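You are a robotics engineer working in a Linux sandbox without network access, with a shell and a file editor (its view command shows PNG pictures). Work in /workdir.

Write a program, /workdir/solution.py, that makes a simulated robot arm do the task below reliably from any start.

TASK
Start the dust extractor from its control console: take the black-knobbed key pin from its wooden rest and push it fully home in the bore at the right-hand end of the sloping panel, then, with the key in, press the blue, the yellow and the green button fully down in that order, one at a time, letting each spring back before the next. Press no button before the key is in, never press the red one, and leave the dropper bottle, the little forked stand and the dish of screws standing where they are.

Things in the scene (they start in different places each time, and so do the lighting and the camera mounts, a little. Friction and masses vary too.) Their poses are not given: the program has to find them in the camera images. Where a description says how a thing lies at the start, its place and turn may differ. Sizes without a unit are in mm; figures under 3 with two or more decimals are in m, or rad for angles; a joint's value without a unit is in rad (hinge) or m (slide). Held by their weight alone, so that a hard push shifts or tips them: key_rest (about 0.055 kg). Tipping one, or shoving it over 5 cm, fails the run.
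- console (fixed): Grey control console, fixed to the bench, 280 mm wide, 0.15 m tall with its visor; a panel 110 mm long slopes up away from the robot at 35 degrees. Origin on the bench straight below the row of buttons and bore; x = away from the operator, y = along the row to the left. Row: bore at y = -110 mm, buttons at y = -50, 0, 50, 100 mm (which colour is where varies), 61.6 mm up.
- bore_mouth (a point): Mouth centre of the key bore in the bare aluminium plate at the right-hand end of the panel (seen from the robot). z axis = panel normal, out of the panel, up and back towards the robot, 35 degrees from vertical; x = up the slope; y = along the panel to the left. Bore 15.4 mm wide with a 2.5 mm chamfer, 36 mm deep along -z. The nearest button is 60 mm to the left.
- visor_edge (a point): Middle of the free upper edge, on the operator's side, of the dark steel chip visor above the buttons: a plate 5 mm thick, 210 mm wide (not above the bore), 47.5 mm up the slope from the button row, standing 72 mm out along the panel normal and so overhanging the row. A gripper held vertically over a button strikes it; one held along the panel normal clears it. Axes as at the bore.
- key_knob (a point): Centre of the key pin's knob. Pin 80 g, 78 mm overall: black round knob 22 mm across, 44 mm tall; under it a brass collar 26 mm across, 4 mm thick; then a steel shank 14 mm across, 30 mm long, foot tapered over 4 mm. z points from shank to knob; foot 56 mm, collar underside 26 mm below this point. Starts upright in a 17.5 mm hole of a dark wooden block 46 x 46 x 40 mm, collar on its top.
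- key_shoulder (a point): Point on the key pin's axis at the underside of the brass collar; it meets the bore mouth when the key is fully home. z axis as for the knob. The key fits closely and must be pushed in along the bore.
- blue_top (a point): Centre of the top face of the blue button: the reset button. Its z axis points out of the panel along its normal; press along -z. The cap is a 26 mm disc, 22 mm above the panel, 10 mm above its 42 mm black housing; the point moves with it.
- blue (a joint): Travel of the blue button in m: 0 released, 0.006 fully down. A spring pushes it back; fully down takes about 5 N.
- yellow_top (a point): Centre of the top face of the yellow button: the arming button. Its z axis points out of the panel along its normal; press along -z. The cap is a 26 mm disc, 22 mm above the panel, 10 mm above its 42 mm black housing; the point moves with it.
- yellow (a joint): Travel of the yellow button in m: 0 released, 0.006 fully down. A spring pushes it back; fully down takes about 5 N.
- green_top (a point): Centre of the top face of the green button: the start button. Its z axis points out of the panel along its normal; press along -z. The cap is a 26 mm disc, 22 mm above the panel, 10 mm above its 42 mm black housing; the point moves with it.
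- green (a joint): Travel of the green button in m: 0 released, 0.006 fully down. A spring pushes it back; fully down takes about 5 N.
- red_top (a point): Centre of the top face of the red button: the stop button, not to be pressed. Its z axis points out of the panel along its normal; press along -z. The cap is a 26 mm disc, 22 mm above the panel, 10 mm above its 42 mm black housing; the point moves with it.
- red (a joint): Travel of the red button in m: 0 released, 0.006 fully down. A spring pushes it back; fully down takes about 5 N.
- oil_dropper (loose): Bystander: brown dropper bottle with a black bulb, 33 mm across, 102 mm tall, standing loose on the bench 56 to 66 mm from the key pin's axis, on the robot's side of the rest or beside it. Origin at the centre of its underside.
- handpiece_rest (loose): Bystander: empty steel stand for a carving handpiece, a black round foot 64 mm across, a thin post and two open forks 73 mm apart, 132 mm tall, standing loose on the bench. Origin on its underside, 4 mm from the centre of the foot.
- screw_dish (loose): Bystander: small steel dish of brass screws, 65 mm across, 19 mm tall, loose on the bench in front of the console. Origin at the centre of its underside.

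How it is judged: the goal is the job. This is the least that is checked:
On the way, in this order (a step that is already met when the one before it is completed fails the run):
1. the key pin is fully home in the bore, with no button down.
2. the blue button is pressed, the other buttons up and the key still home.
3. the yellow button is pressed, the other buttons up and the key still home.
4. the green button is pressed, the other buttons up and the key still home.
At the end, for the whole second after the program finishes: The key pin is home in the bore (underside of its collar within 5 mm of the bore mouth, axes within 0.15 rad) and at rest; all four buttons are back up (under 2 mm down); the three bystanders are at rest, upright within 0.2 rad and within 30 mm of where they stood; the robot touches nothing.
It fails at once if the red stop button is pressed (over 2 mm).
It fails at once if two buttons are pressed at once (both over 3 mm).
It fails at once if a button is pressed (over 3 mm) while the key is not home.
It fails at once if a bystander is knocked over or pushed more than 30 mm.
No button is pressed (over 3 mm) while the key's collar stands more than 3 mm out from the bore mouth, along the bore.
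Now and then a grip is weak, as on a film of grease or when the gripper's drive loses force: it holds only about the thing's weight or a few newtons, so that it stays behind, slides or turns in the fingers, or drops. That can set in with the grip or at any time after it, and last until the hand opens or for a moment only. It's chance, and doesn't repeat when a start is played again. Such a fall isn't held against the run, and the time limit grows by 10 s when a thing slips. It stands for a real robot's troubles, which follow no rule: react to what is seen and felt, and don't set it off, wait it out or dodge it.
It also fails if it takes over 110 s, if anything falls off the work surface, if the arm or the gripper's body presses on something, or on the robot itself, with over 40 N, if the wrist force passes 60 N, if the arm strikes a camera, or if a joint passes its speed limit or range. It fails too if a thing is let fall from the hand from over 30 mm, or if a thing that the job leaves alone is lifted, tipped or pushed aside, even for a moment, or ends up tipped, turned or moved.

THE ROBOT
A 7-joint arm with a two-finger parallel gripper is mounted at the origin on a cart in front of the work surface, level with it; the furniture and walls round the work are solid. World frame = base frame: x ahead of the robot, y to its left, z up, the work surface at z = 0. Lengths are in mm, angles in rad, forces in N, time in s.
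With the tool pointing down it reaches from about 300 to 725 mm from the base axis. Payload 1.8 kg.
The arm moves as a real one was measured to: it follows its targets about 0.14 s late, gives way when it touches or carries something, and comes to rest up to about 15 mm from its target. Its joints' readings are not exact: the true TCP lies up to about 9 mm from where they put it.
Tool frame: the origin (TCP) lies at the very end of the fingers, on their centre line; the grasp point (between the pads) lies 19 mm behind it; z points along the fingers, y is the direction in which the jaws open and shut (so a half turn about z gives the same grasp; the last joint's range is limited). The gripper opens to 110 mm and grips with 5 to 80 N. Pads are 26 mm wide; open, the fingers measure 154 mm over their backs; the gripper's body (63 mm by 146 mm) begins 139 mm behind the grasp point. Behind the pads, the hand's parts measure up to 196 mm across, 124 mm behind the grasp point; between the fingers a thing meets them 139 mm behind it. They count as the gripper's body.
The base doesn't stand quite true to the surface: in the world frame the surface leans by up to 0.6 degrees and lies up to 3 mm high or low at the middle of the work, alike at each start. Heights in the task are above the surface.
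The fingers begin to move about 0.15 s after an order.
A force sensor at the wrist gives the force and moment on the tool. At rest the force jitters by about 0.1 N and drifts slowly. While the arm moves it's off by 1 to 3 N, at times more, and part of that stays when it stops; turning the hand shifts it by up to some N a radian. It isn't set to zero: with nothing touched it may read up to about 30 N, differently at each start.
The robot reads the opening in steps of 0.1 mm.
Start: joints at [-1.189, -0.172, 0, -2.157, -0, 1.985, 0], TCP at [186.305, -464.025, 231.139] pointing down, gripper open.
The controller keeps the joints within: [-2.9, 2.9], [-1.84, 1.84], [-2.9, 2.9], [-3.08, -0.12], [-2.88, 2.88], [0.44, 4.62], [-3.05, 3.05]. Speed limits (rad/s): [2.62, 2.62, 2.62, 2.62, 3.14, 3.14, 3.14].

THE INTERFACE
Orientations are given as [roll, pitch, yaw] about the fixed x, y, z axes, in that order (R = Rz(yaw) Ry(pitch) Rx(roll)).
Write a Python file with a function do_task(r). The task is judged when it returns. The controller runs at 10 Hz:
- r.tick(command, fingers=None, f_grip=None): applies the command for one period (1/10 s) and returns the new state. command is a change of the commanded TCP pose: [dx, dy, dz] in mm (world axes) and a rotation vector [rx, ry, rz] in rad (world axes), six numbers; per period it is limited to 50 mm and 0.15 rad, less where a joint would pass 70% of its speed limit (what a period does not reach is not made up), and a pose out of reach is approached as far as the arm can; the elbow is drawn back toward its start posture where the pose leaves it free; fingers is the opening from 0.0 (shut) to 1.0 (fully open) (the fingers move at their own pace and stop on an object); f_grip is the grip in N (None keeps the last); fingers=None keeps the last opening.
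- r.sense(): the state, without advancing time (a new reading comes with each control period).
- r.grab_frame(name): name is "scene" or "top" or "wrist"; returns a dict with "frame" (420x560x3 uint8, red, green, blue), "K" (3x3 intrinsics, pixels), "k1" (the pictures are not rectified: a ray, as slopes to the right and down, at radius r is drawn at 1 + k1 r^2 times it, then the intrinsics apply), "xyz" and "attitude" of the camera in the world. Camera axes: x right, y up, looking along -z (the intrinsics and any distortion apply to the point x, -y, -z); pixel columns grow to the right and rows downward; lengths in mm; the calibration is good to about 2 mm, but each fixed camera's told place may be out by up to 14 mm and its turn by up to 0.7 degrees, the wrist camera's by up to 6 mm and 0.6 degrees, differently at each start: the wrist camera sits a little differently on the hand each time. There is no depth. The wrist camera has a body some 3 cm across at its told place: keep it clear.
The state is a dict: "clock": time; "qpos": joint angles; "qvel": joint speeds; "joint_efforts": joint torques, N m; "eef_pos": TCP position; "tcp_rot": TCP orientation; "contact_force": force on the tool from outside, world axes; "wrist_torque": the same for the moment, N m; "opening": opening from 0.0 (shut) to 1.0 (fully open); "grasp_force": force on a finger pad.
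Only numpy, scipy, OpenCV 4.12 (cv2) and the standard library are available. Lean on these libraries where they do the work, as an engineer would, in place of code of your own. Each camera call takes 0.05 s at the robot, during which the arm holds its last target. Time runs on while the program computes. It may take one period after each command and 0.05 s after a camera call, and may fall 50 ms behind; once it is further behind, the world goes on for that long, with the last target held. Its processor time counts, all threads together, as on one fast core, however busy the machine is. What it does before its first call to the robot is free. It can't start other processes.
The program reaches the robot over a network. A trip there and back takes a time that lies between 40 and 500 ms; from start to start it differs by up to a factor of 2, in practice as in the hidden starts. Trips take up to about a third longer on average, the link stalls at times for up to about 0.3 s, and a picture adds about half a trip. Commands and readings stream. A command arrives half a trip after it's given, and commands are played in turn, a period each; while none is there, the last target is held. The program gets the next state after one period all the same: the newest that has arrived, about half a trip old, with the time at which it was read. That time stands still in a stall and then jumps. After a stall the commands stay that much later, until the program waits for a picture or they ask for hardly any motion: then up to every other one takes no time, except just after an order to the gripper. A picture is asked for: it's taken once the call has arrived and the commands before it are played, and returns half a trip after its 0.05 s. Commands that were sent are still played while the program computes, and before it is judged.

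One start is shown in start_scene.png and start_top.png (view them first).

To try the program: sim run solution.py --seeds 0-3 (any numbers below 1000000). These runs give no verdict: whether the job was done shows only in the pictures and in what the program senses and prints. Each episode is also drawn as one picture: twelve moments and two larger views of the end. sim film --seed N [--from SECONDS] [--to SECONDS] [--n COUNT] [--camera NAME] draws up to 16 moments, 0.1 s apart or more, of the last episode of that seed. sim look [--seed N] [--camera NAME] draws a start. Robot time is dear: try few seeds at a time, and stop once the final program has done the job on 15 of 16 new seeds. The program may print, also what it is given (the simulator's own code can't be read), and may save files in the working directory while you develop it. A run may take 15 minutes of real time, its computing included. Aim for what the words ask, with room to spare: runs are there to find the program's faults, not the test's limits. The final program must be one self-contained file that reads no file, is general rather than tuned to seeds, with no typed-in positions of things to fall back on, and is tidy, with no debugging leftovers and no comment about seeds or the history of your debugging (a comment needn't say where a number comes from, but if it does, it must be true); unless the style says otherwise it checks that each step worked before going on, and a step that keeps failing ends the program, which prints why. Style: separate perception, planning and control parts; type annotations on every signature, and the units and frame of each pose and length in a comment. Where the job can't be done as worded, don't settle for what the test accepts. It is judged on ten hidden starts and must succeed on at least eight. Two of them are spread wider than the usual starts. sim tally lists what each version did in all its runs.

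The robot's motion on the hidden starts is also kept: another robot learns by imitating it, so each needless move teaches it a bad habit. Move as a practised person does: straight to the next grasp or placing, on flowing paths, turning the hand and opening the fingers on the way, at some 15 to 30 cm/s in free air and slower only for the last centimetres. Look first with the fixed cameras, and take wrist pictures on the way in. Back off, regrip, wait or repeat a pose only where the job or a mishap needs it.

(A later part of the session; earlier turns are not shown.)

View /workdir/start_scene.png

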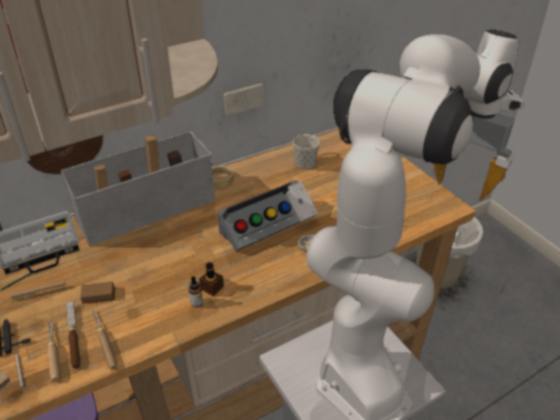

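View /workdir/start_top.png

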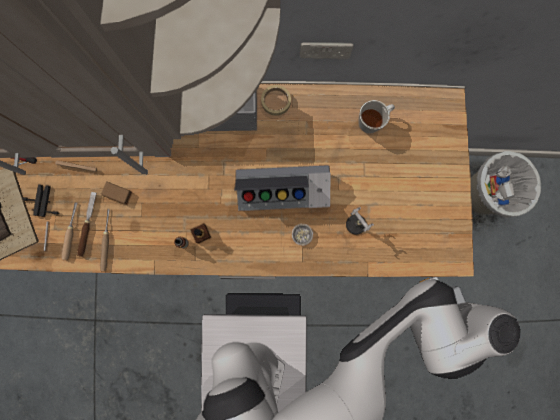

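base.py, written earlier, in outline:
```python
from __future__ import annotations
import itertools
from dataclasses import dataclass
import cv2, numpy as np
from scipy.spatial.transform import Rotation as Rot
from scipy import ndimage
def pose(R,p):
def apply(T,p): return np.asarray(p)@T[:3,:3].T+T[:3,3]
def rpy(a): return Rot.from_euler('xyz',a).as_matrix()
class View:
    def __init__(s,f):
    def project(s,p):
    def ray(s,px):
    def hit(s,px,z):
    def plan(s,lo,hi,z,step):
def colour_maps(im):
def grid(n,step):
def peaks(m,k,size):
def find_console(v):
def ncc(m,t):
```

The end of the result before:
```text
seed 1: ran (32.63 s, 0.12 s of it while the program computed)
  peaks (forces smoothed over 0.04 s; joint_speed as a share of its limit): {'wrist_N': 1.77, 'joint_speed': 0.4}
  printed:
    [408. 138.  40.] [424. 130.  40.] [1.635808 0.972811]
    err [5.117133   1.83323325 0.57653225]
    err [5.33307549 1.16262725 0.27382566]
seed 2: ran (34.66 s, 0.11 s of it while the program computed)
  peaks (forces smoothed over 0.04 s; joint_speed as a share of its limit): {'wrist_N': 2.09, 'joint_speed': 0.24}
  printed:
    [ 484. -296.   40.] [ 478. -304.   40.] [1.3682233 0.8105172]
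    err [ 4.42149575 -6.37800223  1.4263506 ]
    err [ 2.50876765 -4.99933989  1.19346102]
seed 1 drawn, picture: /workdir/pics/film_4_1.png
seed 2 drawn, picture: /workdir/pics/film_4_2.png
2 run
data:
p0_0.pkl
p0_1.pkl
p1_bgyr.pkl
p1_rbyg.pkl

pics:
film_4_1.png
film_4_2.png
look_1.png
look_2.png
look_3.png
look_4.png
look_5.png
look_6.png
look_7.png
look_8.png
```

```bash
cd /workdir; cat > show.py <<'E'
import pickle,sys,cv2,numpy as np
ims=[]
for fn in sys.argv[1:]:
    log,pics=pickle.load(open(fn,'rb'))[:2]
    for p in pics:
        if p[0] in('top','start'):continue
        im=p[1]['frame'][...,::-1].copy();cv2.putText(im,str(p[0]),(5,20),0,.7,(255,255,255),2);ims.append(im)
while len(ims)%3: ims.append(ims[0]*0)
cv2.imwrite('m.png',np.vstack([np.hstack(ims[i:i+3]) for i in range(0,len(ims),3)]))
E
python3 show.py data/p1_rbyg.pkl; cp m.png m2.png; python3 show.py data/p1_bgyr.pkl
python3 -c "
from base import *
import pickle
np.set_printoptions(precision=1,suppress=True,linewidth=200)
log,pics=pickle.load(open('data/p1_bgyr.pkl','rb'))
for i,(p,R,s) in enumerate(log):
    print(i,round(s['clock'],2),p,s['eef_pos']-p,np.degrees(Rot.from_matrix(rpy(s['tcp_rot'])@R.T).as_rotvec()),s['contact_force'],round(s['opening']*110,1),round(s['grasp_force'],1))
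"
```

View /workdir/m.png

View /workdir/m2.png

```text
0 1.18 [ 187. -462.  231.] [-0.7 -2.   0.3] [-0.   0.  -0.1] [ 0.5 -4.1 -2. ] 110.0 0.0
1 1.27 [ 189.1 -456.3  230.1] [-2.8 -7.7  1.2] [ 0.   0.  -0.5] [ 0.6 -4.4 -1.9] 110.0 0.0
2 1.42 [ 192.5 -447.1  228.7] [ -6.2 -16.9   2.6] [ 0. -0. -1.] [ 0.7 -4.3 -2.1] 110.0 0.0
3 1.51 [ 197.  -434.7  226.8] [-10.8 -29.3   4.4] [-0.  -0.  -1.8] [ 0.6 -4.3 -1.7] 110.0 0.0
4 1.61 [ 202.7 -419.3  224.5] [-16.4 -44.6   6.8] [-0.  -0.  -2.7] [ 0.6 -4.5 -2.1] 110.0 0.0
5 1.77 [ 209.3 -401.3  221.8] [-22.5 -61.6   8.7] [ 0.1  0.1 -3.7] [ 0.1 -4.3 -1.6] 87.2 0.0
6 1.77 [ 216.9 -380.9  218.7] [-30.  -82.1  11.8] [ 0.1  0.1 -4.9] [ 0.1 -4.3 -1.6] 87.2 0.0
7 1.84 [ 225.2 -358.4  215.3] [ -37.3 -102.8   13.9] [ 0.2  0.1 -6.1] [ 0.3 -4.4 -0.4] 66.5 0.0
8 2.07 [ 234.2 -333.9  211.6] [ -38.3 -110.6   10.8] [ 0.9  0.7 -5.9] [ 0.1 -4.7 -2.1] 60.5 0.0
9 2.14 [ 243.8 -307.9  207.6] [ -44.1 -127.4   13. ] [ 1.   0.9 -6.7] [ 1.  -2.6 -2.5] 60.5 0.0
10 2.24 [ 253.8 -280.5  203.5] [ -49.4 -141.9   15.8] [ 1.   1.1 -7.3] [ 2.2 -4.1 -2.6] 60.5 0.0
11 2.37 [ 264.3 -252.1  199.1] [ -51.5 -149.5   17.9] [ 1.1  1.2 -7.6] [ 1.2 -4.5 -1.2] 60.5 0.0
12 2.42 [ 275.1 -222.8  194.7] [ -58.1 -168.7   21.2] [ 1.1  1.2 -8.8] [ 0.6 -6.3 -1. ] 60.5 0.0
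13 2.48 [ 286.1 -193.   190.2] [ -62.9 -183.7   23.9] [ 1.2  1.2 -9.7] [ 1.6 -4.7 -2.6] 60.5 0.0
14 2.67 [ 297.1 -163.   185.6] [ -55.3 -167.2   22.4] [ 1.3  1.3 -8.8] [ 0.8 -4.2  0.3] 60.5 0.0
15 2.77 [ 308.2 -132.9  181.1] [ -55.8 -169.4   23.2] [ 1.3  1.4 -9. ] [-0.4 -4.4 -0.9] 60.5 0.0
16 2.87 [ 319.2 -103.1  176.6] [ -56.2 -170.2   23.8] [ 1.3  1.4 -9.1] [ 1.1 -3.1 -2.4] 60.5 0.0
17 2.93 [330.  -73.9 172.1] [ -59.8 -179.6   25.5] [ 1.2  1.4 -9.7] [-0.2 -4.5 -0.5] 60.5 0.0
18 3.03 [340.4 -45.4 167.8] [ -59.6 -177.8   25.5] [ 1.1  1.5 -9.7] [ 1.4 -5.2 -2.2] 60.5 0.0
19 3.17 [350.5 -18.1 163.7] [ -55.5 -164.4   23.8] [ 1.   1.5 -9. ] [ 0.6 -4.  -1.6] 60.5 0.0
20 3.25 [360.1   8.  159.7] [ -56.3 -165.    24.1] [ 0.8  1.5 -9.1] [ 1.5 -2.7 -3.5] 60.5 0.0
21 3.35 [369.1  32.4 156. ] [ -54.8 -159.3   23.3] [ 0.6  1.4 -8.8] [-1.  -5.6 -2.8] 60.5 0.0
22 3.47 [377.4  55.  152.6] [ -51.2 -147.4   21.7] [ 0.3  1.2 -8.1] [ 0.8 -3.8 -1.7] 60.5 0.0
23 3.54 [384.9  75.4 149.5] [ -51.4 -146.5   21.9] [ 0.1  1.1 -8. ] [-1.3 -4.5 -3.5] 60.5 0.0
24 3.62 [391.6  93.4 146.8] [ -50.8 -142.    22.5] [-0.2  0.7 -7.8] [ 1.5 -4.4 -4.2] 60.5 0.0
25 3.74 [397.2 108.8 144.4] [ -47.3 -127.8   21.7] [-0.8  0.1 -6.8] [ 2.5 -3.5 -1.4] 60.5 0.0
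26 3.84 [401.8 121.1 142.6] [ -45.3 -117.    19.3] [-1.3 -0.4 -6. ] [ 0.5 -3.  -2.7] 60.5 0.0
27 3.89 [405.2 130.3 141.2] [ -45.4 -115.2   18.5] [-1.5 -0.5 -5.9] [-0.3 -4.3 -2.6] 60.5 0.0
28 3.99 [407.3 136.  140.3] [-40.3 -99.1  15.5] [-1.6 -0.7 -4.8] [-1.  -3.4 -2.4] 60.5 0.0
29 4.17 [408. 138. 140.] [-27.6 -63.5  10.3] [-0.9 -0.8 -3. ] [ 0.7 -3.5 -2. ] 60.5 0.0
30 4.26 [408. 138. 140.] [-21.5 -45.8   7.7] [-0.4 -0.8 -2.1] [ 1.3 -4.9 -1.9] 60.5 0.0
31 4.35 [408. 138. 140.] [-16.3 -31.7   5.4] [-0.2 -0.6 -1.4] [ 2.  -3.9 -1.1] 60.5 0.0
32 4.42 [408. 138. 140.] [-12.8 -22.4   3.7] [-0.1 -0.5 -0.8] [ 1.1 -4.7 -0.9] 60.5 0.0
33 4.52 [408. 138. 140.] [ -9.4 -13.3   1.8] [ 0.  -0.3 -0.3] [ 1.9 -3.3 -1.4] 60.5 0.0
34 4.62 [408. 138. 140.] [-6.9 -6.1  0. ] [ 0.1 -0.2  0.1] [ 1.5 -3.4 -1.8] 60.5 0.0
35 4.76 [408. 138. 140.] [-5.4 -1.9 -1.3] [0.2 0.  0.4] [ 1.4 -3.9 -2.1] 60.5 0.0
36 4.87 [408. 138. 140.] [-5.1 -2.  -1.3] [0.2 0.1 0.4] [ 1.3 -3.9 -1.9] 60.5 0.0
37 4.97 [408. 138. 140.] [-4.9 -2.7 -1.1] [0.3 0.1 0.4] [ 0.8 -4.4 -2. ] 60.5 0.0
38 5.86 [408.6 137.8 139. ] [-5.7 -1.7  0.3] [0.4 0.2 0.4] [ 0.9 -4.  -2. ] 60.5 0.0
39 5.96 [410.2 137.4 136.4] [-7.3 -1.2  3. ] [0.4 0.2 0.4] [ 0.9 -3.9 -1.8] 60.5 0.0
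40 6.03 [412.6 136.7 132.6] [-9.7 -0.5  6.8] [0.4 0.2 0.4] [ 0.8 -4.1 -1.8] 60.5 0.0
41 6.16 [415.4 135.8 127.9] [-12.6   0.3  11.5] [0.4 0.2 0.4] [ 1.1 -4.  -1.9] 60.5 0.0
42 6.26 [418.6 134.9 122.8] [-15.5   1.1  16.6] [0.4 0.2 0.4] [ 0.8 -3.7 -1.8] 60.5 0.0
43 6.36 [421.7 134.  117.7] [-18.    1.6  21.5] [0.4 0.1 0.4] [ 0.7 -3.6 -2. ] 51.8 0.0
44 6.46 [424.6 133.2 113. ] [-19.4   2.   25.1] [0.3 0.  0.4] [ 0.6 -3.8 -1.9] 46.9 0.0
45 6.56 [426.9 132.5 109.2] [-19.6   2.   26.3] [ 0.3 -0.1  0.5] [ 0.8 -3.5 -1.4] 46.3 0.0
46 6.66 [428.5 132.  106.5] [-18.5   1.6  24.8] [ 0.3 -0.1  0.4] [ 0.5 -4.3 -1.8] 46.2 0.0
47 6.76 [429.1 131.8 105.6] [-16.4   0.6  20.4] [ 0.3 -0.1  0.4] [ 1.1 -4.  -1.3] 46.2 0.0
48 6.84 [429.1 131.8 105.6] [-14.2  -0.4  15.6] [ 0.3 -0.1  0.4] [ 0.7 -3.3 -3. ] 46.2 0.0
49 6.95 [429.1 131.8 105.6] [-11.7  -1.4   9.4] [0.4 0.  0.4] [-0.1 -3.6 -1.9] 46.2 0.0
50 7.05 [429.1 131.8 105.6] [-9.6 -2.   4.9] [0.4 0.1 0.4] [ 1.5 -4.  -2.5] 46.2 0.0
51 7.11 [429.1 131.8 105.6] [-8.5 -2.2  2.7] [0.4 0.2 0.4] [ 0.7 -3.  -1.7] 46.2 0.0
52 7.21 [429.1 131.8 105.6] [-7.  -2.4  0.1] [0.5 0.3 0.4] [ 0.7 -4.1 -2.5] 46.2 0.0
53 7.35 [429.1 131.8 105.6] [-6.1 -2.1 -1.5] [0.5 0.4 0.4] [ 0.6 -4.3 -1.9] 46.2 0.0
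54 8.16 [429.1 131.8 104.1] [-5.3 -1.1  1.2] [0.6 0.3 0.5] [ 1.2 -3.8 -1.9] 46.2 0.0
55 8.22 [429.1 131.8 100. ] [-5.4 -1.   5.3] [0.6 0.3 0.5] [ 0.8 -4.2 -1.6] 46.2 0.0
56 8.32 [429.2 131.7  94.1] [-5.4 -1.  11.3] [0.6 0.3 0.4] [ 1.  -3.9 -1.8] 46.2 0.0
57 8.43 [429.2 131.6  86.8] [-5.4 -0.9 18.5] [0.6 0.3 0.4] [ 0.9 -4.2 -1.9] 46.2 0.0
58 8.53 [429.2 131.5  78.9] [-5.5 -0.9 26.3] [0.6 0.3 0.5] [ 0.9 -3.9 -1.9] 46.2 0.0
59 8.63 [429.3 131.4  71. ] [-5.2 -0.8 33.5] [0.6 0.3 0.5] [ 0.7 -3.8 -1.5] 46.2 0.0
60 8.75 [429.3 131.3  63.8] [-4.  -0.4 38.3] [0.6 0.2 0.5] [ 1.2 -4.  -1.5] 46.2 0.0
61 8.85 [429.3 131.2  57.8] [-2.5  0.2 40.1] [0.6 0.2 0.4] [ 1.2 -4.5 -1.4] 46.2 0.0
62 8.96 [429.3 131.2  53.8] [-1.1  0.7 37.4] [0.6 0.2 0.4] [ 0.6 -3.8 -1.8] 46.2 0.0
63 9.03 [429.3 131.2  52.3] [-0.7  0.8 33.4] [0.6 0.3 0.4] [ 1.1 -4.5 -2.3] 46.2 0.0
64 9.13 [429.3 131.2  52.3] [-0.4  0.8 26.1] [0.7 0.3 0.4] [ 0.6 -3.7 -1.4] 46.2 0.0
65 9.24 [429.3 131.2  52.3] [-0.3  0.7 18.1] [0.6 0.4 0.4] [ 1.4 -3.7 -1.5] 46.2 0.0
66 9.34 [429.3 131.2  52.3] [-0.5  0.6 11.3] [0.6 0.5 0.4] [ 0.5 -4.4 -2.3] 46.2 0.0
67 9.45 [429.3 131.2  52.3] [-0.8  0.6  5.9] [0.6 0.6 0.4] [ 0.6 -3.5 -2.2] 46.2 0.0
68 9.53 [429.3 131.2  52.3] [-0.7  0.6  3.4] [0.6 0.6 0.4] [ 0.6 -3.9 -2.4] 46.2 0.0
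69 9.62 [429.3 131.2  52.3] [-0.7  0.7  1.5] [0.6 0.6 0.4] [ 1.  -4.1 -1.7] 46.2 0.0
70 10.43 [429.3 131.2  52.3] [-0.5  0.9  1.1] [0.7 0.6 0.4] [ 1.  -3.9 -1.5] 46.2 0.0
71 10.56 [429.3 131.2  52.3] [-0.5  0.9  1.1] [0.7 0.6 0.4] [ 1.  -3.9 -1.9] 46.2 0.0
72 10.65 [429.3 131.2  52.3] [-0.5  0.9  1.2] [0.7 0.6 0.4] [ 0.9 -3.9 -1.6] 46.2 0.0
73 10.75 [429.3 131.2  52.3] [-0.5  0.9  1.2] [0.7 0.6 0.4] [ 1.1 -3.8 -1.7] 46.2 0.0
74 10.82 [429.3 131.2  52.3] [-0.5  0.9  1.2] [0.7 0.6 0.4] [ 0.8 -3.8 -2. ] 46.2 0.0
75 10.93 [429.3 131.2  52.3] [-0.5  0.9  1.2] [0.6 0.6 0.4] [ 1.  -4.  -1.7] 43.2 0.0
76 11.05 [429.3 131.2  52.3] [-0.2  0.6  1.1] [0.6 0.6 0.4] [ 1.  -3.7 -2.6] 19.1 40.0
77 11.12 [429.3 131.2  52.3] [-0.3  0.7  1.1] [0.6 0.6 0.4] [ 1.1 -3.8 -2.5] 19.1 40.0
78 11.19 [429.3 131.2  52.3] [-0.3  0.8  1.1] [0.6 0.6 0.4] [ 1.  -3.8 -2.5] 19.1 40.0
79 11.33 [429.3 131.2  52.3] [-0.4  0.8  1.1] [0.6 0.6 0.4] [ 1.  -3.8 -2.6] 19.1 40.0
80 11.43 [429.3 131.2  52.3] [-0.4  0.9  1.1] [0.6 0.6 0.4] [ 0.8 -3.8 -2.7] 19.1 40.0
81 11.53 [429.3 131.2  52.3] [-0.4  0.9  1.1] [0.6 0.6 0.4] [ 1.2 -4.  -2.6] 19.1 40.0
82 12.36 [429.3 131.2  54.6] [-0.5  0.9 -1.2] [0.6 0.6 0.4] [ 1.2 -3.8 -2.6] 19.1 40.0
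83 12.44 [429.3 131.2  61.2] [-0.5  0.9 -7.8] [0.6 0.6 0.4] [ 1.2 -4.  -2.5] 19.1 40.0
84 12.54 [429.3 131.2  71. ] [ -0.5   0.9 -17.6] [0.6 0.6 0.4] [ 1.  -4.  -2.8] 19.1 40.0
85 12.65 [429.3 131.2  83.4] [ -0.5   0.9 -30. ] [0.6 0.6 0.4] [ 1.1 -3.9 -2.5] 19.1 40.0
86 12.74 [429.3 131.2  97.4] [ -0.5   0.9 -44. ] [0.7 0.6 0.4] [ 1.  -4.1 -2.5] 19.1 40.0
87 12.84 [429.3 131.2 112.3] [ -0.5   0.9 -58.9] [0.7 0.6 0.4] [ 1.2 -3.9 -2.8] 19.1 40.0
88 12.92 [429.3 131.2 127.1] [ -0.4   1.  -73.7] [0.7 0.6 0.4] [ 0.9 -4.  -2.7] 19.1 40.0
89 13.02 [429.3 131.2 141.2] [ -0.3   1.1 -85.7] [0.7 0.7 0.4] [ 0.6 -4.5 -3.6] 19.1 40.0
90 13.12 [429.3 131.2 153.5] [  0.    1.1 -91.4] [0.6 0.8 0.4] [ 0.9 -2.9 -3.1] 19.1 40.0
91 13.22 [429.3 131.2 163.4] [  0.9   1.2 -90.3] [0.5 0.9 0.5] [ 2.6 -4.5 -2.4] 19.1 40.0
92 13.29 [429.3 131.2 169.9] [  1.6   1.3 -86.4] [0.5 0.9 0.5] [ 1.6 -2.9 -3.3] 19.1 40.0
93 13.46 [429.3 131.2 172.3] [  2.4   1.3 -62.6] [0.5 0.8 0.5] [ 0.8 -5.2 -2.6] 19.1 40.0
94 13.56 [429.3 131.2 172.3] [  2.5   1.2 -46.9] [0.5 0.6 0.5] [ 0.8 -4.5 -1.5] 19.1 40.0
95 13.66 [429.3 131.2 172.3] [  2.5   1.2 -32.8] [0.5 0.5 0.5] [ 2.1 -4.2 -2.2] 19.1 40.0
96 13.76 [429.3 131.2 172.3] [  2.4   1.2 -21.3] [0.5 0.4 0.5] [ 1.6 -4.1 -1.8] 19.1 40.0
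97 14.51 [429.8 129.8 172.1] [ 1.6  2.8 -7.9] [0.7 0.5 0.3] [ 1.1 -3.7 -2.9] 19.1 40.0
98 14.59 [431.1 126.1 171.5] [ 0.4  6.6 -7.3] [ 0.8  1.  -0.2] [ 1.1 -3.8 -2.8] 19.1 40.0
99 14.69 [433.1 120.  170.6] [-1.7 12.7 -6.4] [ 0.9  1.7 -1.2] [ 1. -4. -3.] 19.1 40.0
100 14.79 [435.8 111.9 169.3] [-4.4 20.8 -5.1] [ 1.   2.8 -2.4] [ 1.  -4.  -2.8] 19.1 40.0
101 14.93 [439.2 101.9 167.8] [-7.7 30.7 -3.6] [ 1.2  4.  -3.9] [ 0.9 -4.  -2.8] 19.1 40.0
102 14.99 [443.1  90.3 166. ] [-11.5  41.9  -1.8] [ 1.5  5.5 -5.7] [ 0.9 -3.6 -2.6] 19.1 40.0
103 15.07 [447.4  77.4 164. ] [-15.5  53.6   0.2] [ 1.6  7.1 -7.7] [ 0.9 -3.5 -2.3] 19.1 40.0
104 15.21 [452.2  63.2 161.9] [-17.5  61.9   2.4] [ 1.5  8.5 -9.6] [ 0.3 -4.  -3.4] 19.1 40.0
105 15.31 [457.3  48.1 159.5] [-18.   71.    4.1] [  1.6   9.6 -11. ] [ 0.6 -2.9 -3.6] 19.1 40.0
106 15.39 [462.7  32.2 157.1] [-19.4  80.1   5.1] [  1.7  10.8 -12.4] [ 1.8 -3.8 -1.8] 19.1 40.0
107 15.49 [468.2  15.8 154.6] [-20.4  86.7   5.5] [  1.9  11.6 -13.3] [ 1.  -3.8 -2.4] 19.1 40.0
108 15.59 [473.8  -1.  152. ] [-21.7  92.2   5.8] [  2.   12.2 -14. ] [ 0.1 -3.2 -2.9] 19.1 40.0
109 15.7 [479.5 -17.9 149.4] [-22.3  95.    6. ] [  2.1  12.5 -14.3] [ 0.3 -4.5 -4. ] 19.1 40.0
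110 15.8 [485.1 -34.6 146.9] [-22.9  96.7   6.3] [  2.2  12.8 -14.6] [ 1.2 -3.3 -4. ] 19.1 40.0
111 15.91 [490.7 -51.  144.3] [-22.6  95.3   6.3] [  2.3  12.7 -14.6] [ 1.1 -3.8 -3. ] 19.1 40.0
112 16.02 [496.  -66.9 141.9] [-21.7  91.1   5.9] [  2.3  12.3 -14.2] [ 0.2 -3.1 -2.6] 19.1 40.0
113 16.12 [501.1 -82.1 139.6] [-21.4  88.6   5.6] [  2.3  12.1 -13.9] [-0.3 -4.4 -3.8] 19.1 40.0
114 16.21 [505.9 -96.2 137.4] [-22.6  88.6   5.4] [  2.4  12.2 -14.2] [-0.5 -3.5 -3.5] 19.1 40.0
115 16.3 [ 510.3 -109.2  135.4] [-23.1  87.    5.2] [  2.2  12.1 -14. ] [ 0.9 -2.  -2.4] 19.1 40.0
116 16.4 [ 514.2 -120.8  133.7] [-22.4  81.3   5.4] [  1.7  11.5 -13.3] [ 0.9 -2.1 -2.3] 19.1 40.0
117 16.51 [ 517.5 -130.7  132.1] [-22.2  69.7   5.6] [  1.   10.5 -12.4] [-0.6 -5.6 -3.8] 19.1 40.0
118 16.62 [ 520.2 -138.8  130.9] [-24.   59.9   5.3] [  0.7   9.9 -11.8] [ 0.6 -4.  -2.3] 19.1 40.0
119 16.73 [ 522.3 -144.9  130. ] [-22.6  55.3   6.3] [  0.7   8.9 -10.6] [ 0.7 -1.9 -2.7] 19.1 40.0
120 16.77 [ 523.6 -148.7  129.4] [-21.9  53.7   7. ] [  0.8   8.5 -10. ] [ 0.8 -3.3 -2.3] 19.1 40.0
121 16.88 [ 524.  -150.   129.2] [-18.5  43.4   6.5] [ 0.7  6.9 -8.1] [ 0.3 -3.  -2.3] 19.1 40.0
122 16.98 [ 524.  -150.   129.2] [-16.   30.5   3.2] [ 0.5  5.2 -6.1] [-0.1 -3.9 -0.7] 19.1 40.0
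123 17.08 [ 524.  -150.   129.2] [-15.1  19.7  -1.7] [ 0.1  4.1 -4.5] [-0.1 -4.2 -3.5] 19.1 40.0
124 17.23 [ 524.  -150.   129.2] [-13.2   7.1  -7.6] [-0.4  3.  -2.7] [ 0.4 -3.5 -4.2] 19.1 40.0
125 17.32 [ 524.  -150.   129.2] [-11.4   0.4 -10.2] [-0.8  2.5 -1.7] [ 0.3 -4.4 -3.9] 19.1 40.0
126 17.43 [ 524.  -150.   129.2] [ -9.8  -3.7 -11.5] [-1.   2.2 -1.1] [ 0.1 -4.2 -3.3] 19.1 40.0
127 17.52 [ 524.  -150.   129.2] [ -8.9  -5.1 -12. ] [-1.   2.1 -0.8] [ 0.9 -3.7 -2.7] 19.1 40.0
128 17.62 [ 524.  -150.   129.2] [ -8.1  -4.7 -11.8] [-1.   2.  -0.6] [ 0.3 -3.2 -2.2] 19.1 40.0
129 17.73 [ 524.  -150.   129.2] [ -7.9  -4.  -11.9] [-0.9  1.9 -0.5] [ 0.6 -2.7 -2.5] 19.1 40.0
130 18.54 [ 525.2 -149.7  129.3] [ -8.4  -2.9 -11.3] [-0.6  1.6 -0.4] [ 0.5 -3.5 -2.3] 19.1 40.0
131 18.64 [ 528.4 -149.   129.5] [-11.6  -3.6 -11.6] [-0.6  1.6 -0.4] [ 0.5 -3.6 -2.3] 19.1 40.0
132 18.73 [ 533.  -148.   129.8] [-16.1  -4.7 -11.9] [-0.6  1.6 -0.4] [ 0.5 -3.8 -2.4] 19.1 40.0
133 18.83 [ 538.2 -146.8  130.2] [-21.3  -5.8 -12.3] [-0.6  1.6 -0.4] [ 0.1 -3.4 -2.4] 19.1 40.0
134 18.87 [ 543.4 -145.7  130.6] [-26.5  -7.  -12.7] [-0.6  1.6 -0.4] [ 0.5 -3.7 -2.3] 19.1 40.0
135 18.93 [ 547.9 -144.6  130.9] [-31.1  -8.  -12.9] [-0.6  1.6 -0.4] [ 0.5 -3.5 -2.4] 19.1 40.0
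136 19.02 [ 551.2 -143.9  131.1] [-33.8  -8.8 -12.8] [-0.5  1.5 -0.5] [-0.  -3.7 -2.3] 19.1 40.0
137 19.22 [ 552.4 -143.6  131.2] [-29.6  -5.4  -9.4] [-0.1  1.1 -0.4] [ 0.3 -3.9 -2.2] 19.1 40.0
138 19.32 [ 552.4 -143.6  131.2] [-24.4  -1.6  -6.7] [ 0.2  0.7 -0.2] [ 0.8 -4.2 -2.5] 19.1 40.0
139 19.44 [ 552.4 -143.6  131.2] [-17.5   2.8  -3.6] [ 0.8  0.3 -0.1] [ 0.8 -3.7 -2.2] 19.1 40.0
140 19.54 [ 552.4 -143.6  131.2] [-12.6   5.1  -2. ] [1. 0. 0.] [ 0.4 -4.4 -2.5] 19.1 40.0
141 19.64 [ 552.4 -143.6  131.2] [-8.8  6.3 -1.3] [ 1.1 -0.   0.1] [-0.1 -4.1 -1.9] 19.1 40.0
142 19.73 [ 552.4 -143.6  131.2] [-6.8  6.4 -1.2] [ 1.  -0.   0.1] [ 0.3 -3.4 -2.4] 19.1 40.0
143 19.82 [ 552.4 -143.6  131.2] [-5.8  6.1 -1.4] [0.9 0.  0. ] [ 0.9 -3.6 -2.3] 19.1 40.0
144 19.93 [ 552.4 -143.6  131.2] [-5.7  5.3 -1.9] [ 0.8  0.1 -0. ] [ 0.3 -3.6 -2.5] 19.1 40.0
145 20.02 [ 552.4 -143.6  131.2] [-5.8  4.9 -2.2] [ 0.8  0.1 -0. ] [ 0.3 -3.5 -2.5] 19.1 40.0
146 20.8 [ 552.5 -143.6  131.3] [-6.   3.  -2.7] [ 0.8 -0.  -0.1] [ 0.5 -3.7 -2.5] 19.1 40.0
147 20.9 [ 552.9 -143.5  131.6] [-6.3  3.  -3. ] [ 0.8 -0.  -0.1] [ 0.5 -3.9 -2.4] 19.1 40.0
148 21.0 [ 553.4 -143.4  131.9] [-6.8  2.8 -3.4] [ 0.8 -0.  -0.1] [ 0.4 -3.6 -2.3] 19.1 40.0
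149 21.1 [ 554.  -143.3  132.4] [-7.5  2.7 -3.8] [ 0.8 -0.  -0.1] [ 0.4 -3.6 -2.3] 19.1 40.0
150 21.27 [ 554.8 -143.1  133. ] [-8.2  2.6 -4.4] [ 0.8 -0.  -0.1] [ 0.7 -3.6 -2.5] 19.1 40.0
151 21.38 [ 555.6 -142.9  133.5] [-8.8  2.6 -4.7] [ 0.9 -0.1 -0.1] [ 0.4 -3.8 -2.5] 19.1 40.0
152 21.48 [ 556.4 -142.7  134.1] [-9.1  2.6 -5. ] [ 0.9 -0.1 -0.2] [ 0.5 -3.4 -2.4] 19.1 40.0
153 21.57 [ 557.1 -142.6  134.6] [-9.2  2.6 -5.1] [ 0.8 -0.2 -0.2] [ 0.  -3.7 -2.4] 19.1 40.0
154 21.68 [ 557.8 -142.4  135.1] [-9.   2.7 -5. ] [ 0.8 -0.2 -0.2] [ 0.4 -3.4 -2.4] 19.1 40.0
155 21.77 [ 558.3 -142.3  135.5] [-8.8  2.8 -4.9] [ 0.8 -0.2 -0.2] [ 0.4 -3.5 -2.3] 19.1 40.0
156 21.84 [ 558.6 -142.2  135.7] [-8.7  2.8 -5. ] [ 0.7 -0.2 -0.2] [ 0.3 -3.4 -2.3] 19.1 40.0
157 21.95 [ 558.8 -142.2  135.8] [-8.2  3.  -4.7] [ 0.8 -0.2 -0.2] [ 0.5 -3.5 -2.6] 19.1 40.0
158 22.05 [ 558.8 -142.2  135.8] [-7.4  3.4 -4.2] [ 0.8 -0.2 -0.2] [ 0.6 -3.9 -2.5] 19.1 40.0
159 22.17 [ 558.8 -142.2  135.8] [-6.3  3.9 -3.5] [ 0.8 -0.2 -0.2] [ 0.7 -3.3 -2.5] 19.1 40.0
160 22.25 [ 558.8 -142.2  135.8] [-5.5  4.3 -3.1] [ 0.8 -0.2 -0.2] [ 0.9 -3.4 -2.4] 19.1 40.0
161 22.35 [ 558.6 -142.2  135.7] [-4.6  4.7 -2.5] [ 0.8 -0.2 -0.1] [ 0.3 -3.8 -2.1] 19.1 40.0
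162 22.46 [ 558.3 -142.3  135.5] [-3.6  5.2 -2. ] [ 0.8 -0.2 -0.1] [ 0.7 -3.7 -2.4] 19.1 40.0
163 22.56 [ 557.8 -142.4  135.1] [-2.6  5.7 -1.6] [ 0.7 -0.2 -0.1] [ 0.7 -3.6 -2.2] 19.1 40.0
164 22.69 [ 557.1 -142.6  134.6] [-1.6  6.3 -1.1] [ 0.7 -0.2 -0.1] [ 0.5 -3.8 -2.1] 19.1 40.0
165 22.73 [ 556.4 -142.7  134.1] [-0.7  6.6 -0.6] [ 0.7 -0.2 -0.1] [ 0.3 -3.8 -2.5] 19.1 40.0
166 22.83 [ 555.6 -142.9  133.5] [ 0.3  7.2 -0.1] [ 0.7 -0.2 -0.1] [ 0.5 -3.4 -2.3] 19.1 40.0
167 22.98 [ 554.8 -143.1  133. ] [1.2 7.7 0.3] [ 0.7 -0.2 -0.1] [ 0.6 -3.5 -2.1] 19.1 40.0
168 23.06 [ 554.  -143.3  132.4] [1.7 7.8 0.7] [ 0.7 -0.2 -0.1] [ 0.3 -3.3 -2.4] 19.1 40.0
169 23.13 [ 553.4 -143.4  131.9] [2.1 7.7 1. ] [ 0.7 -0.2 -0.1] [ 0.3 -3.4 -2.5] 19.1 40.0
170 23.27 [ 552.9 -143.5  131.6] [2.2 7.3 1.1] [ 0.7 -0.2 -0.1] [ 0.5 -3.3 -2.4] 19.1 40.0
171 23.37 [ 552.5 -143.6  131.3] [2.2 6.9 1.2] [ 0.7 -0.2 -0.1] [ 0.4 -3.7 -2.3] 19.1 40.0
172 23.49 [ 552.4 -143.6  131.2] [1.9 6.4 1. ] [ 0.7 -0.2 -0.1] [ 0.7 -3.9 -2.5] 19.1 40.0
173 23.57 [ 552.4 -143.6  131.2] [1.6 6.1 0.9] [ 0.7 -0.2 -0.1] [ 0.2 -3.3 -2.5] 19.1 40.0
174 23.67 [ 552.4 -143.6  131.2] [1.3 5.7 0.7] [ 0.6 -0.3 -0.1] [ 0.3 -3.6 -2.3] 19.1 40.0
175 23.78 [ 552.4 -143.6  131.2] [0.9 5.3 0.5] [ 0.6 -0.3 -0.1] [ 0.7 -3.4 -2.3] 19.1 40.0
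176 23.87 [ 552.3 -143.5  131.2] [0.7 4.9 0.3] [ 0.6 -0.3 -0.1] [ 0.5 -3.3 -2.4] 19.1 40.0
177 23.97 [ 552.3 -143.1  131.2] [0.5 4.4 0.2] [ 0.6 -0.3 -0.1] [ 0.9 -3.1 -2.2] 19.1 40.0
178 24.07 [ 552.1 -142.4  131.2] [0.4 3.7 0. ] [ 0.6 -0.3 -0.1] [ 0.4 -3.4 -2.4] 19.1 40.0
179 24.18 [ 551.9 -141.6  131.2] [ 0.3  3.  -0.1] [ 0.6 -0.3 -0.1] [ 0.5 -3.5 -2. ] 19.1 40.0
180 24.29 [ 551.7 -140.7  131.2] [ 0.3  2.2 -0.3] [ 0.6 -0.2 -0.1] [ 0.6 -3.6 -2.3] 19.1 40.0
181 24.38 [ 551.5 -139.7  131.2] [ 0.3  1.4 -0.4] [ 0.6 -0.2 -0.1] [ 0.6 -3.5 -2.3] 19.1 40.0
182 24.48 [ 551.3 -138.8  131.2] [ 0.4  0.6 -0.5] [ 0.6 -0.2 -0.1] [ 0.5 -3.6 -2.5] 19.1 40.0
183 24.52 [ 551.1 -137.9  131.2] [ 0.5 -0.2 -0.5] [ 0.6 -0.2 -0.1] [ 0.8 -3.4 -2.8] 19.1 40.0
184 24.62 [ 550.9 -137.1  131.2] [ 0.7 -0.6 -0.4] [ 0.6 -0.2 -0.1] [ 0.3 -3.2 -2.8] 19.1 40.0
185 24.68 [ 550.8 -136.4  131.2] [ 0.9 -0.9 -0.3] [ 0.6 -0.2 -0.1] [ 0.6 -3.4 -2.8] 19.1 40.0
186 24.76 [ 550.7 -136.   131.2] [ 1.  -0.8 -0.1] [ 0.6 -0.2 -0.1] [ 0.9 -3.2 -2.8] 19.1 40.0
187 24.92 [ 550.6 -135.8  131.2] [1.3 0.2 0.4] [ 0.6 -0.2 -0.1] [ 0.5 -3.4 -2.5] 19.1 40.0
188 24.99 [ 550.6 -135.8  131.2] [1.4 0.8 0.6] [ 0.5 -0.2 -0.1] [ 0.8 -3.5 -2.8] 19.1 40.0
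189 25.06 [ 550.6 -135.8  131.2] [1.5 1.3 0.8] [ 0.5 -0.2 -0.1] [ 0.5 -3.4 -2.6] 19.1 40.0
190 25.25 [ 550.6 -135.8  131.2] [1.7 2.7 1.1] [ 0.5 -0.2 -0.1] [ 0.6 -3.5 -2.3] 19.1 40.0
191 25.37 [ 550.7 -136.   131.2] [1.6 3.5 1.2] [ 0.5 -0.2 -0.1] [ 0.5 -3.5 -2.4] 19.1 40.0
192 25.47 [ 550.8 -136.4  131.2] [1.4 4.3 1.2] [ 0.5 -0.2 -0.2] [ 0.3 -3.7 -2.3] 19.1 40.0
193 25.57 [ 550.9 -137.1  131.2] [1.  5.1 1.1] [ 0.5 -0.2 -0.2] [ 0.5 -3.5 -2.4] 19.1 40.0
194 25.68 [ 551.1 -137.9  131.2] [0.5 6.  0.9] [ 0.4 -0.2 -0.2] [ 0.6 -3.7 -2.7] 19.1 40.0
195 25.77 [ 551.3 -138.8  131.2] [0.  6.9 0.7] [ 0.4 -0.2 -0.2] [ 0.5 -3.4 -2.4] 19.1 40.0
196 25.88 [ 551.5 -139.7  131.2] [-0.5  7.9  0.5] [ 0.4 -0.2 -0.2] [ 0.7 -3.4 -2.6] 19.1 40.0
197 25.98 [ 551.7 -140.7  131.2] [-1.1  8.8  0.2] [ 0.4 -0.1 -0.2] [ 0.6 -3.2 -2.7] 19.1 40.0
198 26.07 [ 551.9 -141.6  131.2] [-1.8  9.6 -0.1] [ 0.4 -0.1 -0.2] [ 1.1 -3.6 -2.2] 19.1 40.0
199 26.19 [ 552.1 -142.4  131.2] [-2.7 10.  -0.7] [ 0.4 -0.1 -0.1] [ 0.5 -3.5 -2.6] 19.1 40.0
200 26.28 [ 552.3 -143.1  131.2] [-3.5 10.1 -1.2] [ 0.4 -0.1 -0.1] [ 0.8 -3.6 -2.5] 19.1 40.0
201 26.33 [ 552.3 -143.5  131.2] [-3.9 10.3 -1.5] [ 0.4 -0.  -0.1] [ 0.9 -3.4 -2.4] 19.1 40.0
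202 26.43 [ 552.4 -143.6  131.2] [-4.7  9.8 -2.1] [ 0.4  0.  -0.1] [ 0.5 -3.7 -2.8] 19.1 40.0
203 26.51 [ 552.4 -143.6  131.2] [-5.   9.3 -2.3] [ 0.5  0.  -0.1] [ 0.3 -3.3 -2.8] 19.1 40.0
204 26.61 [ 552.4 -143.6  131.2] [-5.1  8.4 -2.4] [ 0.5  0.  -0.1] [ 0.4 -3.3 -2.9] 19.1 40.0
205 26.75 [ 552.4 -143.6  131.2] [-4.8  7.2 -2.1] [ 0.5  0.  -0.1] [ 0.3 -3.5 -2.4] 19.1 40.0
206 26.8 [ 552.3 -143.7  131.4] [-4.6  6.8 -2.2] [ 0.5  0.  -0.1] [ 0.2 -3.8 -2.1] 19.1 40.0
207 26.93 [ 552.  -143.7  131.7] [-4.2  6.  -2.5] [ 0.4  0.  -0.1] [ 0.4 -3.4 -2.1] 19.1 40.0
208 26.99 [ 551.7 -143.8  132.3] [-3.8  5.8 -3. ] [ 0.4  0.  -0.1] [ 0.7 -3.1 -2.4] 19.1 40.0
209 27.16 [ 551.2 -143.9  132.9] [-3.3  5.6 -3.8] [ 0.4  0.1 -0.2] [ 0.7 -3.3 -2.6] 19.1 40.0
210 27.27 [ 550.7 -144.   133.7] [-2.9  5.8 -4.6] [ 0.4  0.1 -0.2] [ 0.7 -3.3 -2.5] 19.1 40.0
211 27.38 [ 550.1 -144.1  134.5] [-2.4  5.9 -5.5] [ 0.3  0.1 -0.2] [ 0.4 -3.5 -2.5] 19.1 40.0
212 27.46 [ 549.6 -144.3  135.3] [-2.   5.9 -6.2] [ 0.3  0.1 -0.2] [ 0.3 -3.5 -2.6] 19.1 40.0
213 27.56 [ 549.1 -144.4  136.1] [-1.7  5.9 -6.8] [ 0.3  0.2 -0.2] [ 0.8 -3.5 -2.5] 19.1 40.0
214 27.63 [ 548.6 -144.5  136.8] [-1.4  5.8 -7.3] [ 0.2  0.2 -0.2] [ 0.6 -3.4 -2.6] 19.1 40.0
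215 27.73 [ 548.2 -144.6  137.3] [-1.3  5.6 -7.3] [ 0.2  0.2 -0.1] [ 0.4 -3.5 -2.8] 19.1 40.0
216 27.89 [ 548.  -144.6  137.7] [-1.3  5.1 -6.4] [ 0.1  0.2 -0.1] [ 0.5 -3.3 -2.5] 19.1 40.0
217 27.97 [ 547.9 -144.6  137.8] [-1.4  4.8 -5.9] [ 0.1  0.2 -0.1] [ 0.5 -3.3 -2.6] 19.1 40.0
218 28.06 [ 547.9 -144.6  137.8] [-1.6  4.4 -5.1] [ 0.1  0.2 -0.1] [ 0.5 -3.3 -2.5] 19.1 40.0
219 28.12 [ 547.9 -144.6  137.8] [-1.7  4.2 -4.6] [ 0.1  0.2 -0.1] [ 0.8 -3.4 -2.4] 19.1 40.0
220 28.27 [ 547.9 -144.6  137.8] [-2.   3.7 -3.6] [ 0.   0.2 -0.1] [ 0.6 -3.6 -2.5] 19.1 40.0
221 28.35 [ 548.  -144.6  137.7] [-2.3  3.5 -3. ] [-0.   0.2 -0.1] [ 0.9 -3.5 -2.6] 19.1 40.0
222 28.42 [ 548.2 -144.6  137.3] [-2.7  3.3 -2.2] [-0.   0.2 -0. ] [ 0.7 -3.6 -2.5] 19.1 40.0
223 28.52 [ 548.6 -144.5  136.8] [-3.2  3.1 -1.2] [-0.1  0.2 -0. ] [ 0.9 -3.8 -2.2] 19.1 40.0
224 28.67 [ 549.1 -144.4  136.1] [-3.9  3.1  0.2] [ 0.   0.2 -0.1] [ 0.4 -3.6 -2.7] 19.1 40.0
225 28.75 [ 549.6 -144.3  135.3] [-4.5  3.2  1.1] [ 0.1  0.2 -0.2] [ 0.6 -3.5 -2.3] 19.1 40.0
226 28.85 [ 550.1 -144.1  134.5] [-5.2  3.3  1.9] [ 0.1  0.2 -0.2] [ 0.6 -3.5 -2.7] 19.1 40.0
227 28.98 [ 550.7 -144.   133.7] [-6.1  3.3  2.3] [ 0.1  0.2 -0.2] [ 0.6 -3.4 -2.5] 19.1 40.0
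228 29.06 [ 551.2 -143.9  132.9] [-6.9  3.4  2.7] [ 0.1  0.2 -0.2] [ 0.7 -3.4 -2.7] 19.1 40.0
229 29.16 [ 551.7 -143.8  132.3] [-7.7  3.5  2.7] [ 0.1  0.3 -0.2] [ 0.7 -3.2 -2.6] 19.1 40.0
230 29.28 [ 552.  -143.7  131.7] [-8.4  3.8  2.1] [ 0.1  0.3 -0.2] [ 0.4 -3.4 -2.6] 19.1 40.0
231 29.38 [ 552.3 -143.7  131.4] [-8.6  4.1  1.6] [ 0.1  0.3 -0.2] [ 0.4 -3.3 -2.3] 19.1 40.0
232 29.48 [ 552.4 -143.6  131.2] [-8.4  4.2  0.9] [ 0.1  0.3 -0.2] [ 0.3 -3.5 -2.4] 19.1 40.0
233 29.51 [ 552.4 -143.6  131.2] [-8.2  4.3  0.7] [ 0.1  0.3 -0.2] [ 0.5 -3.3 -2.5] 19.1 40.0
234 29.56 [ 552.4 -143.6  131.2] [-8.   4.3  0.3] [ 0.1  0.3 -0.2] [ 1.1 -3.4 -2.4] 19.1 40.0
235 29.66 [ 552.4 -143.6  131.2] [-7.5  4.4 -0.4] [ 0.1  0.3 -0.2] [ 0.9 -3.4 -2.4] 19.1 40.0
```

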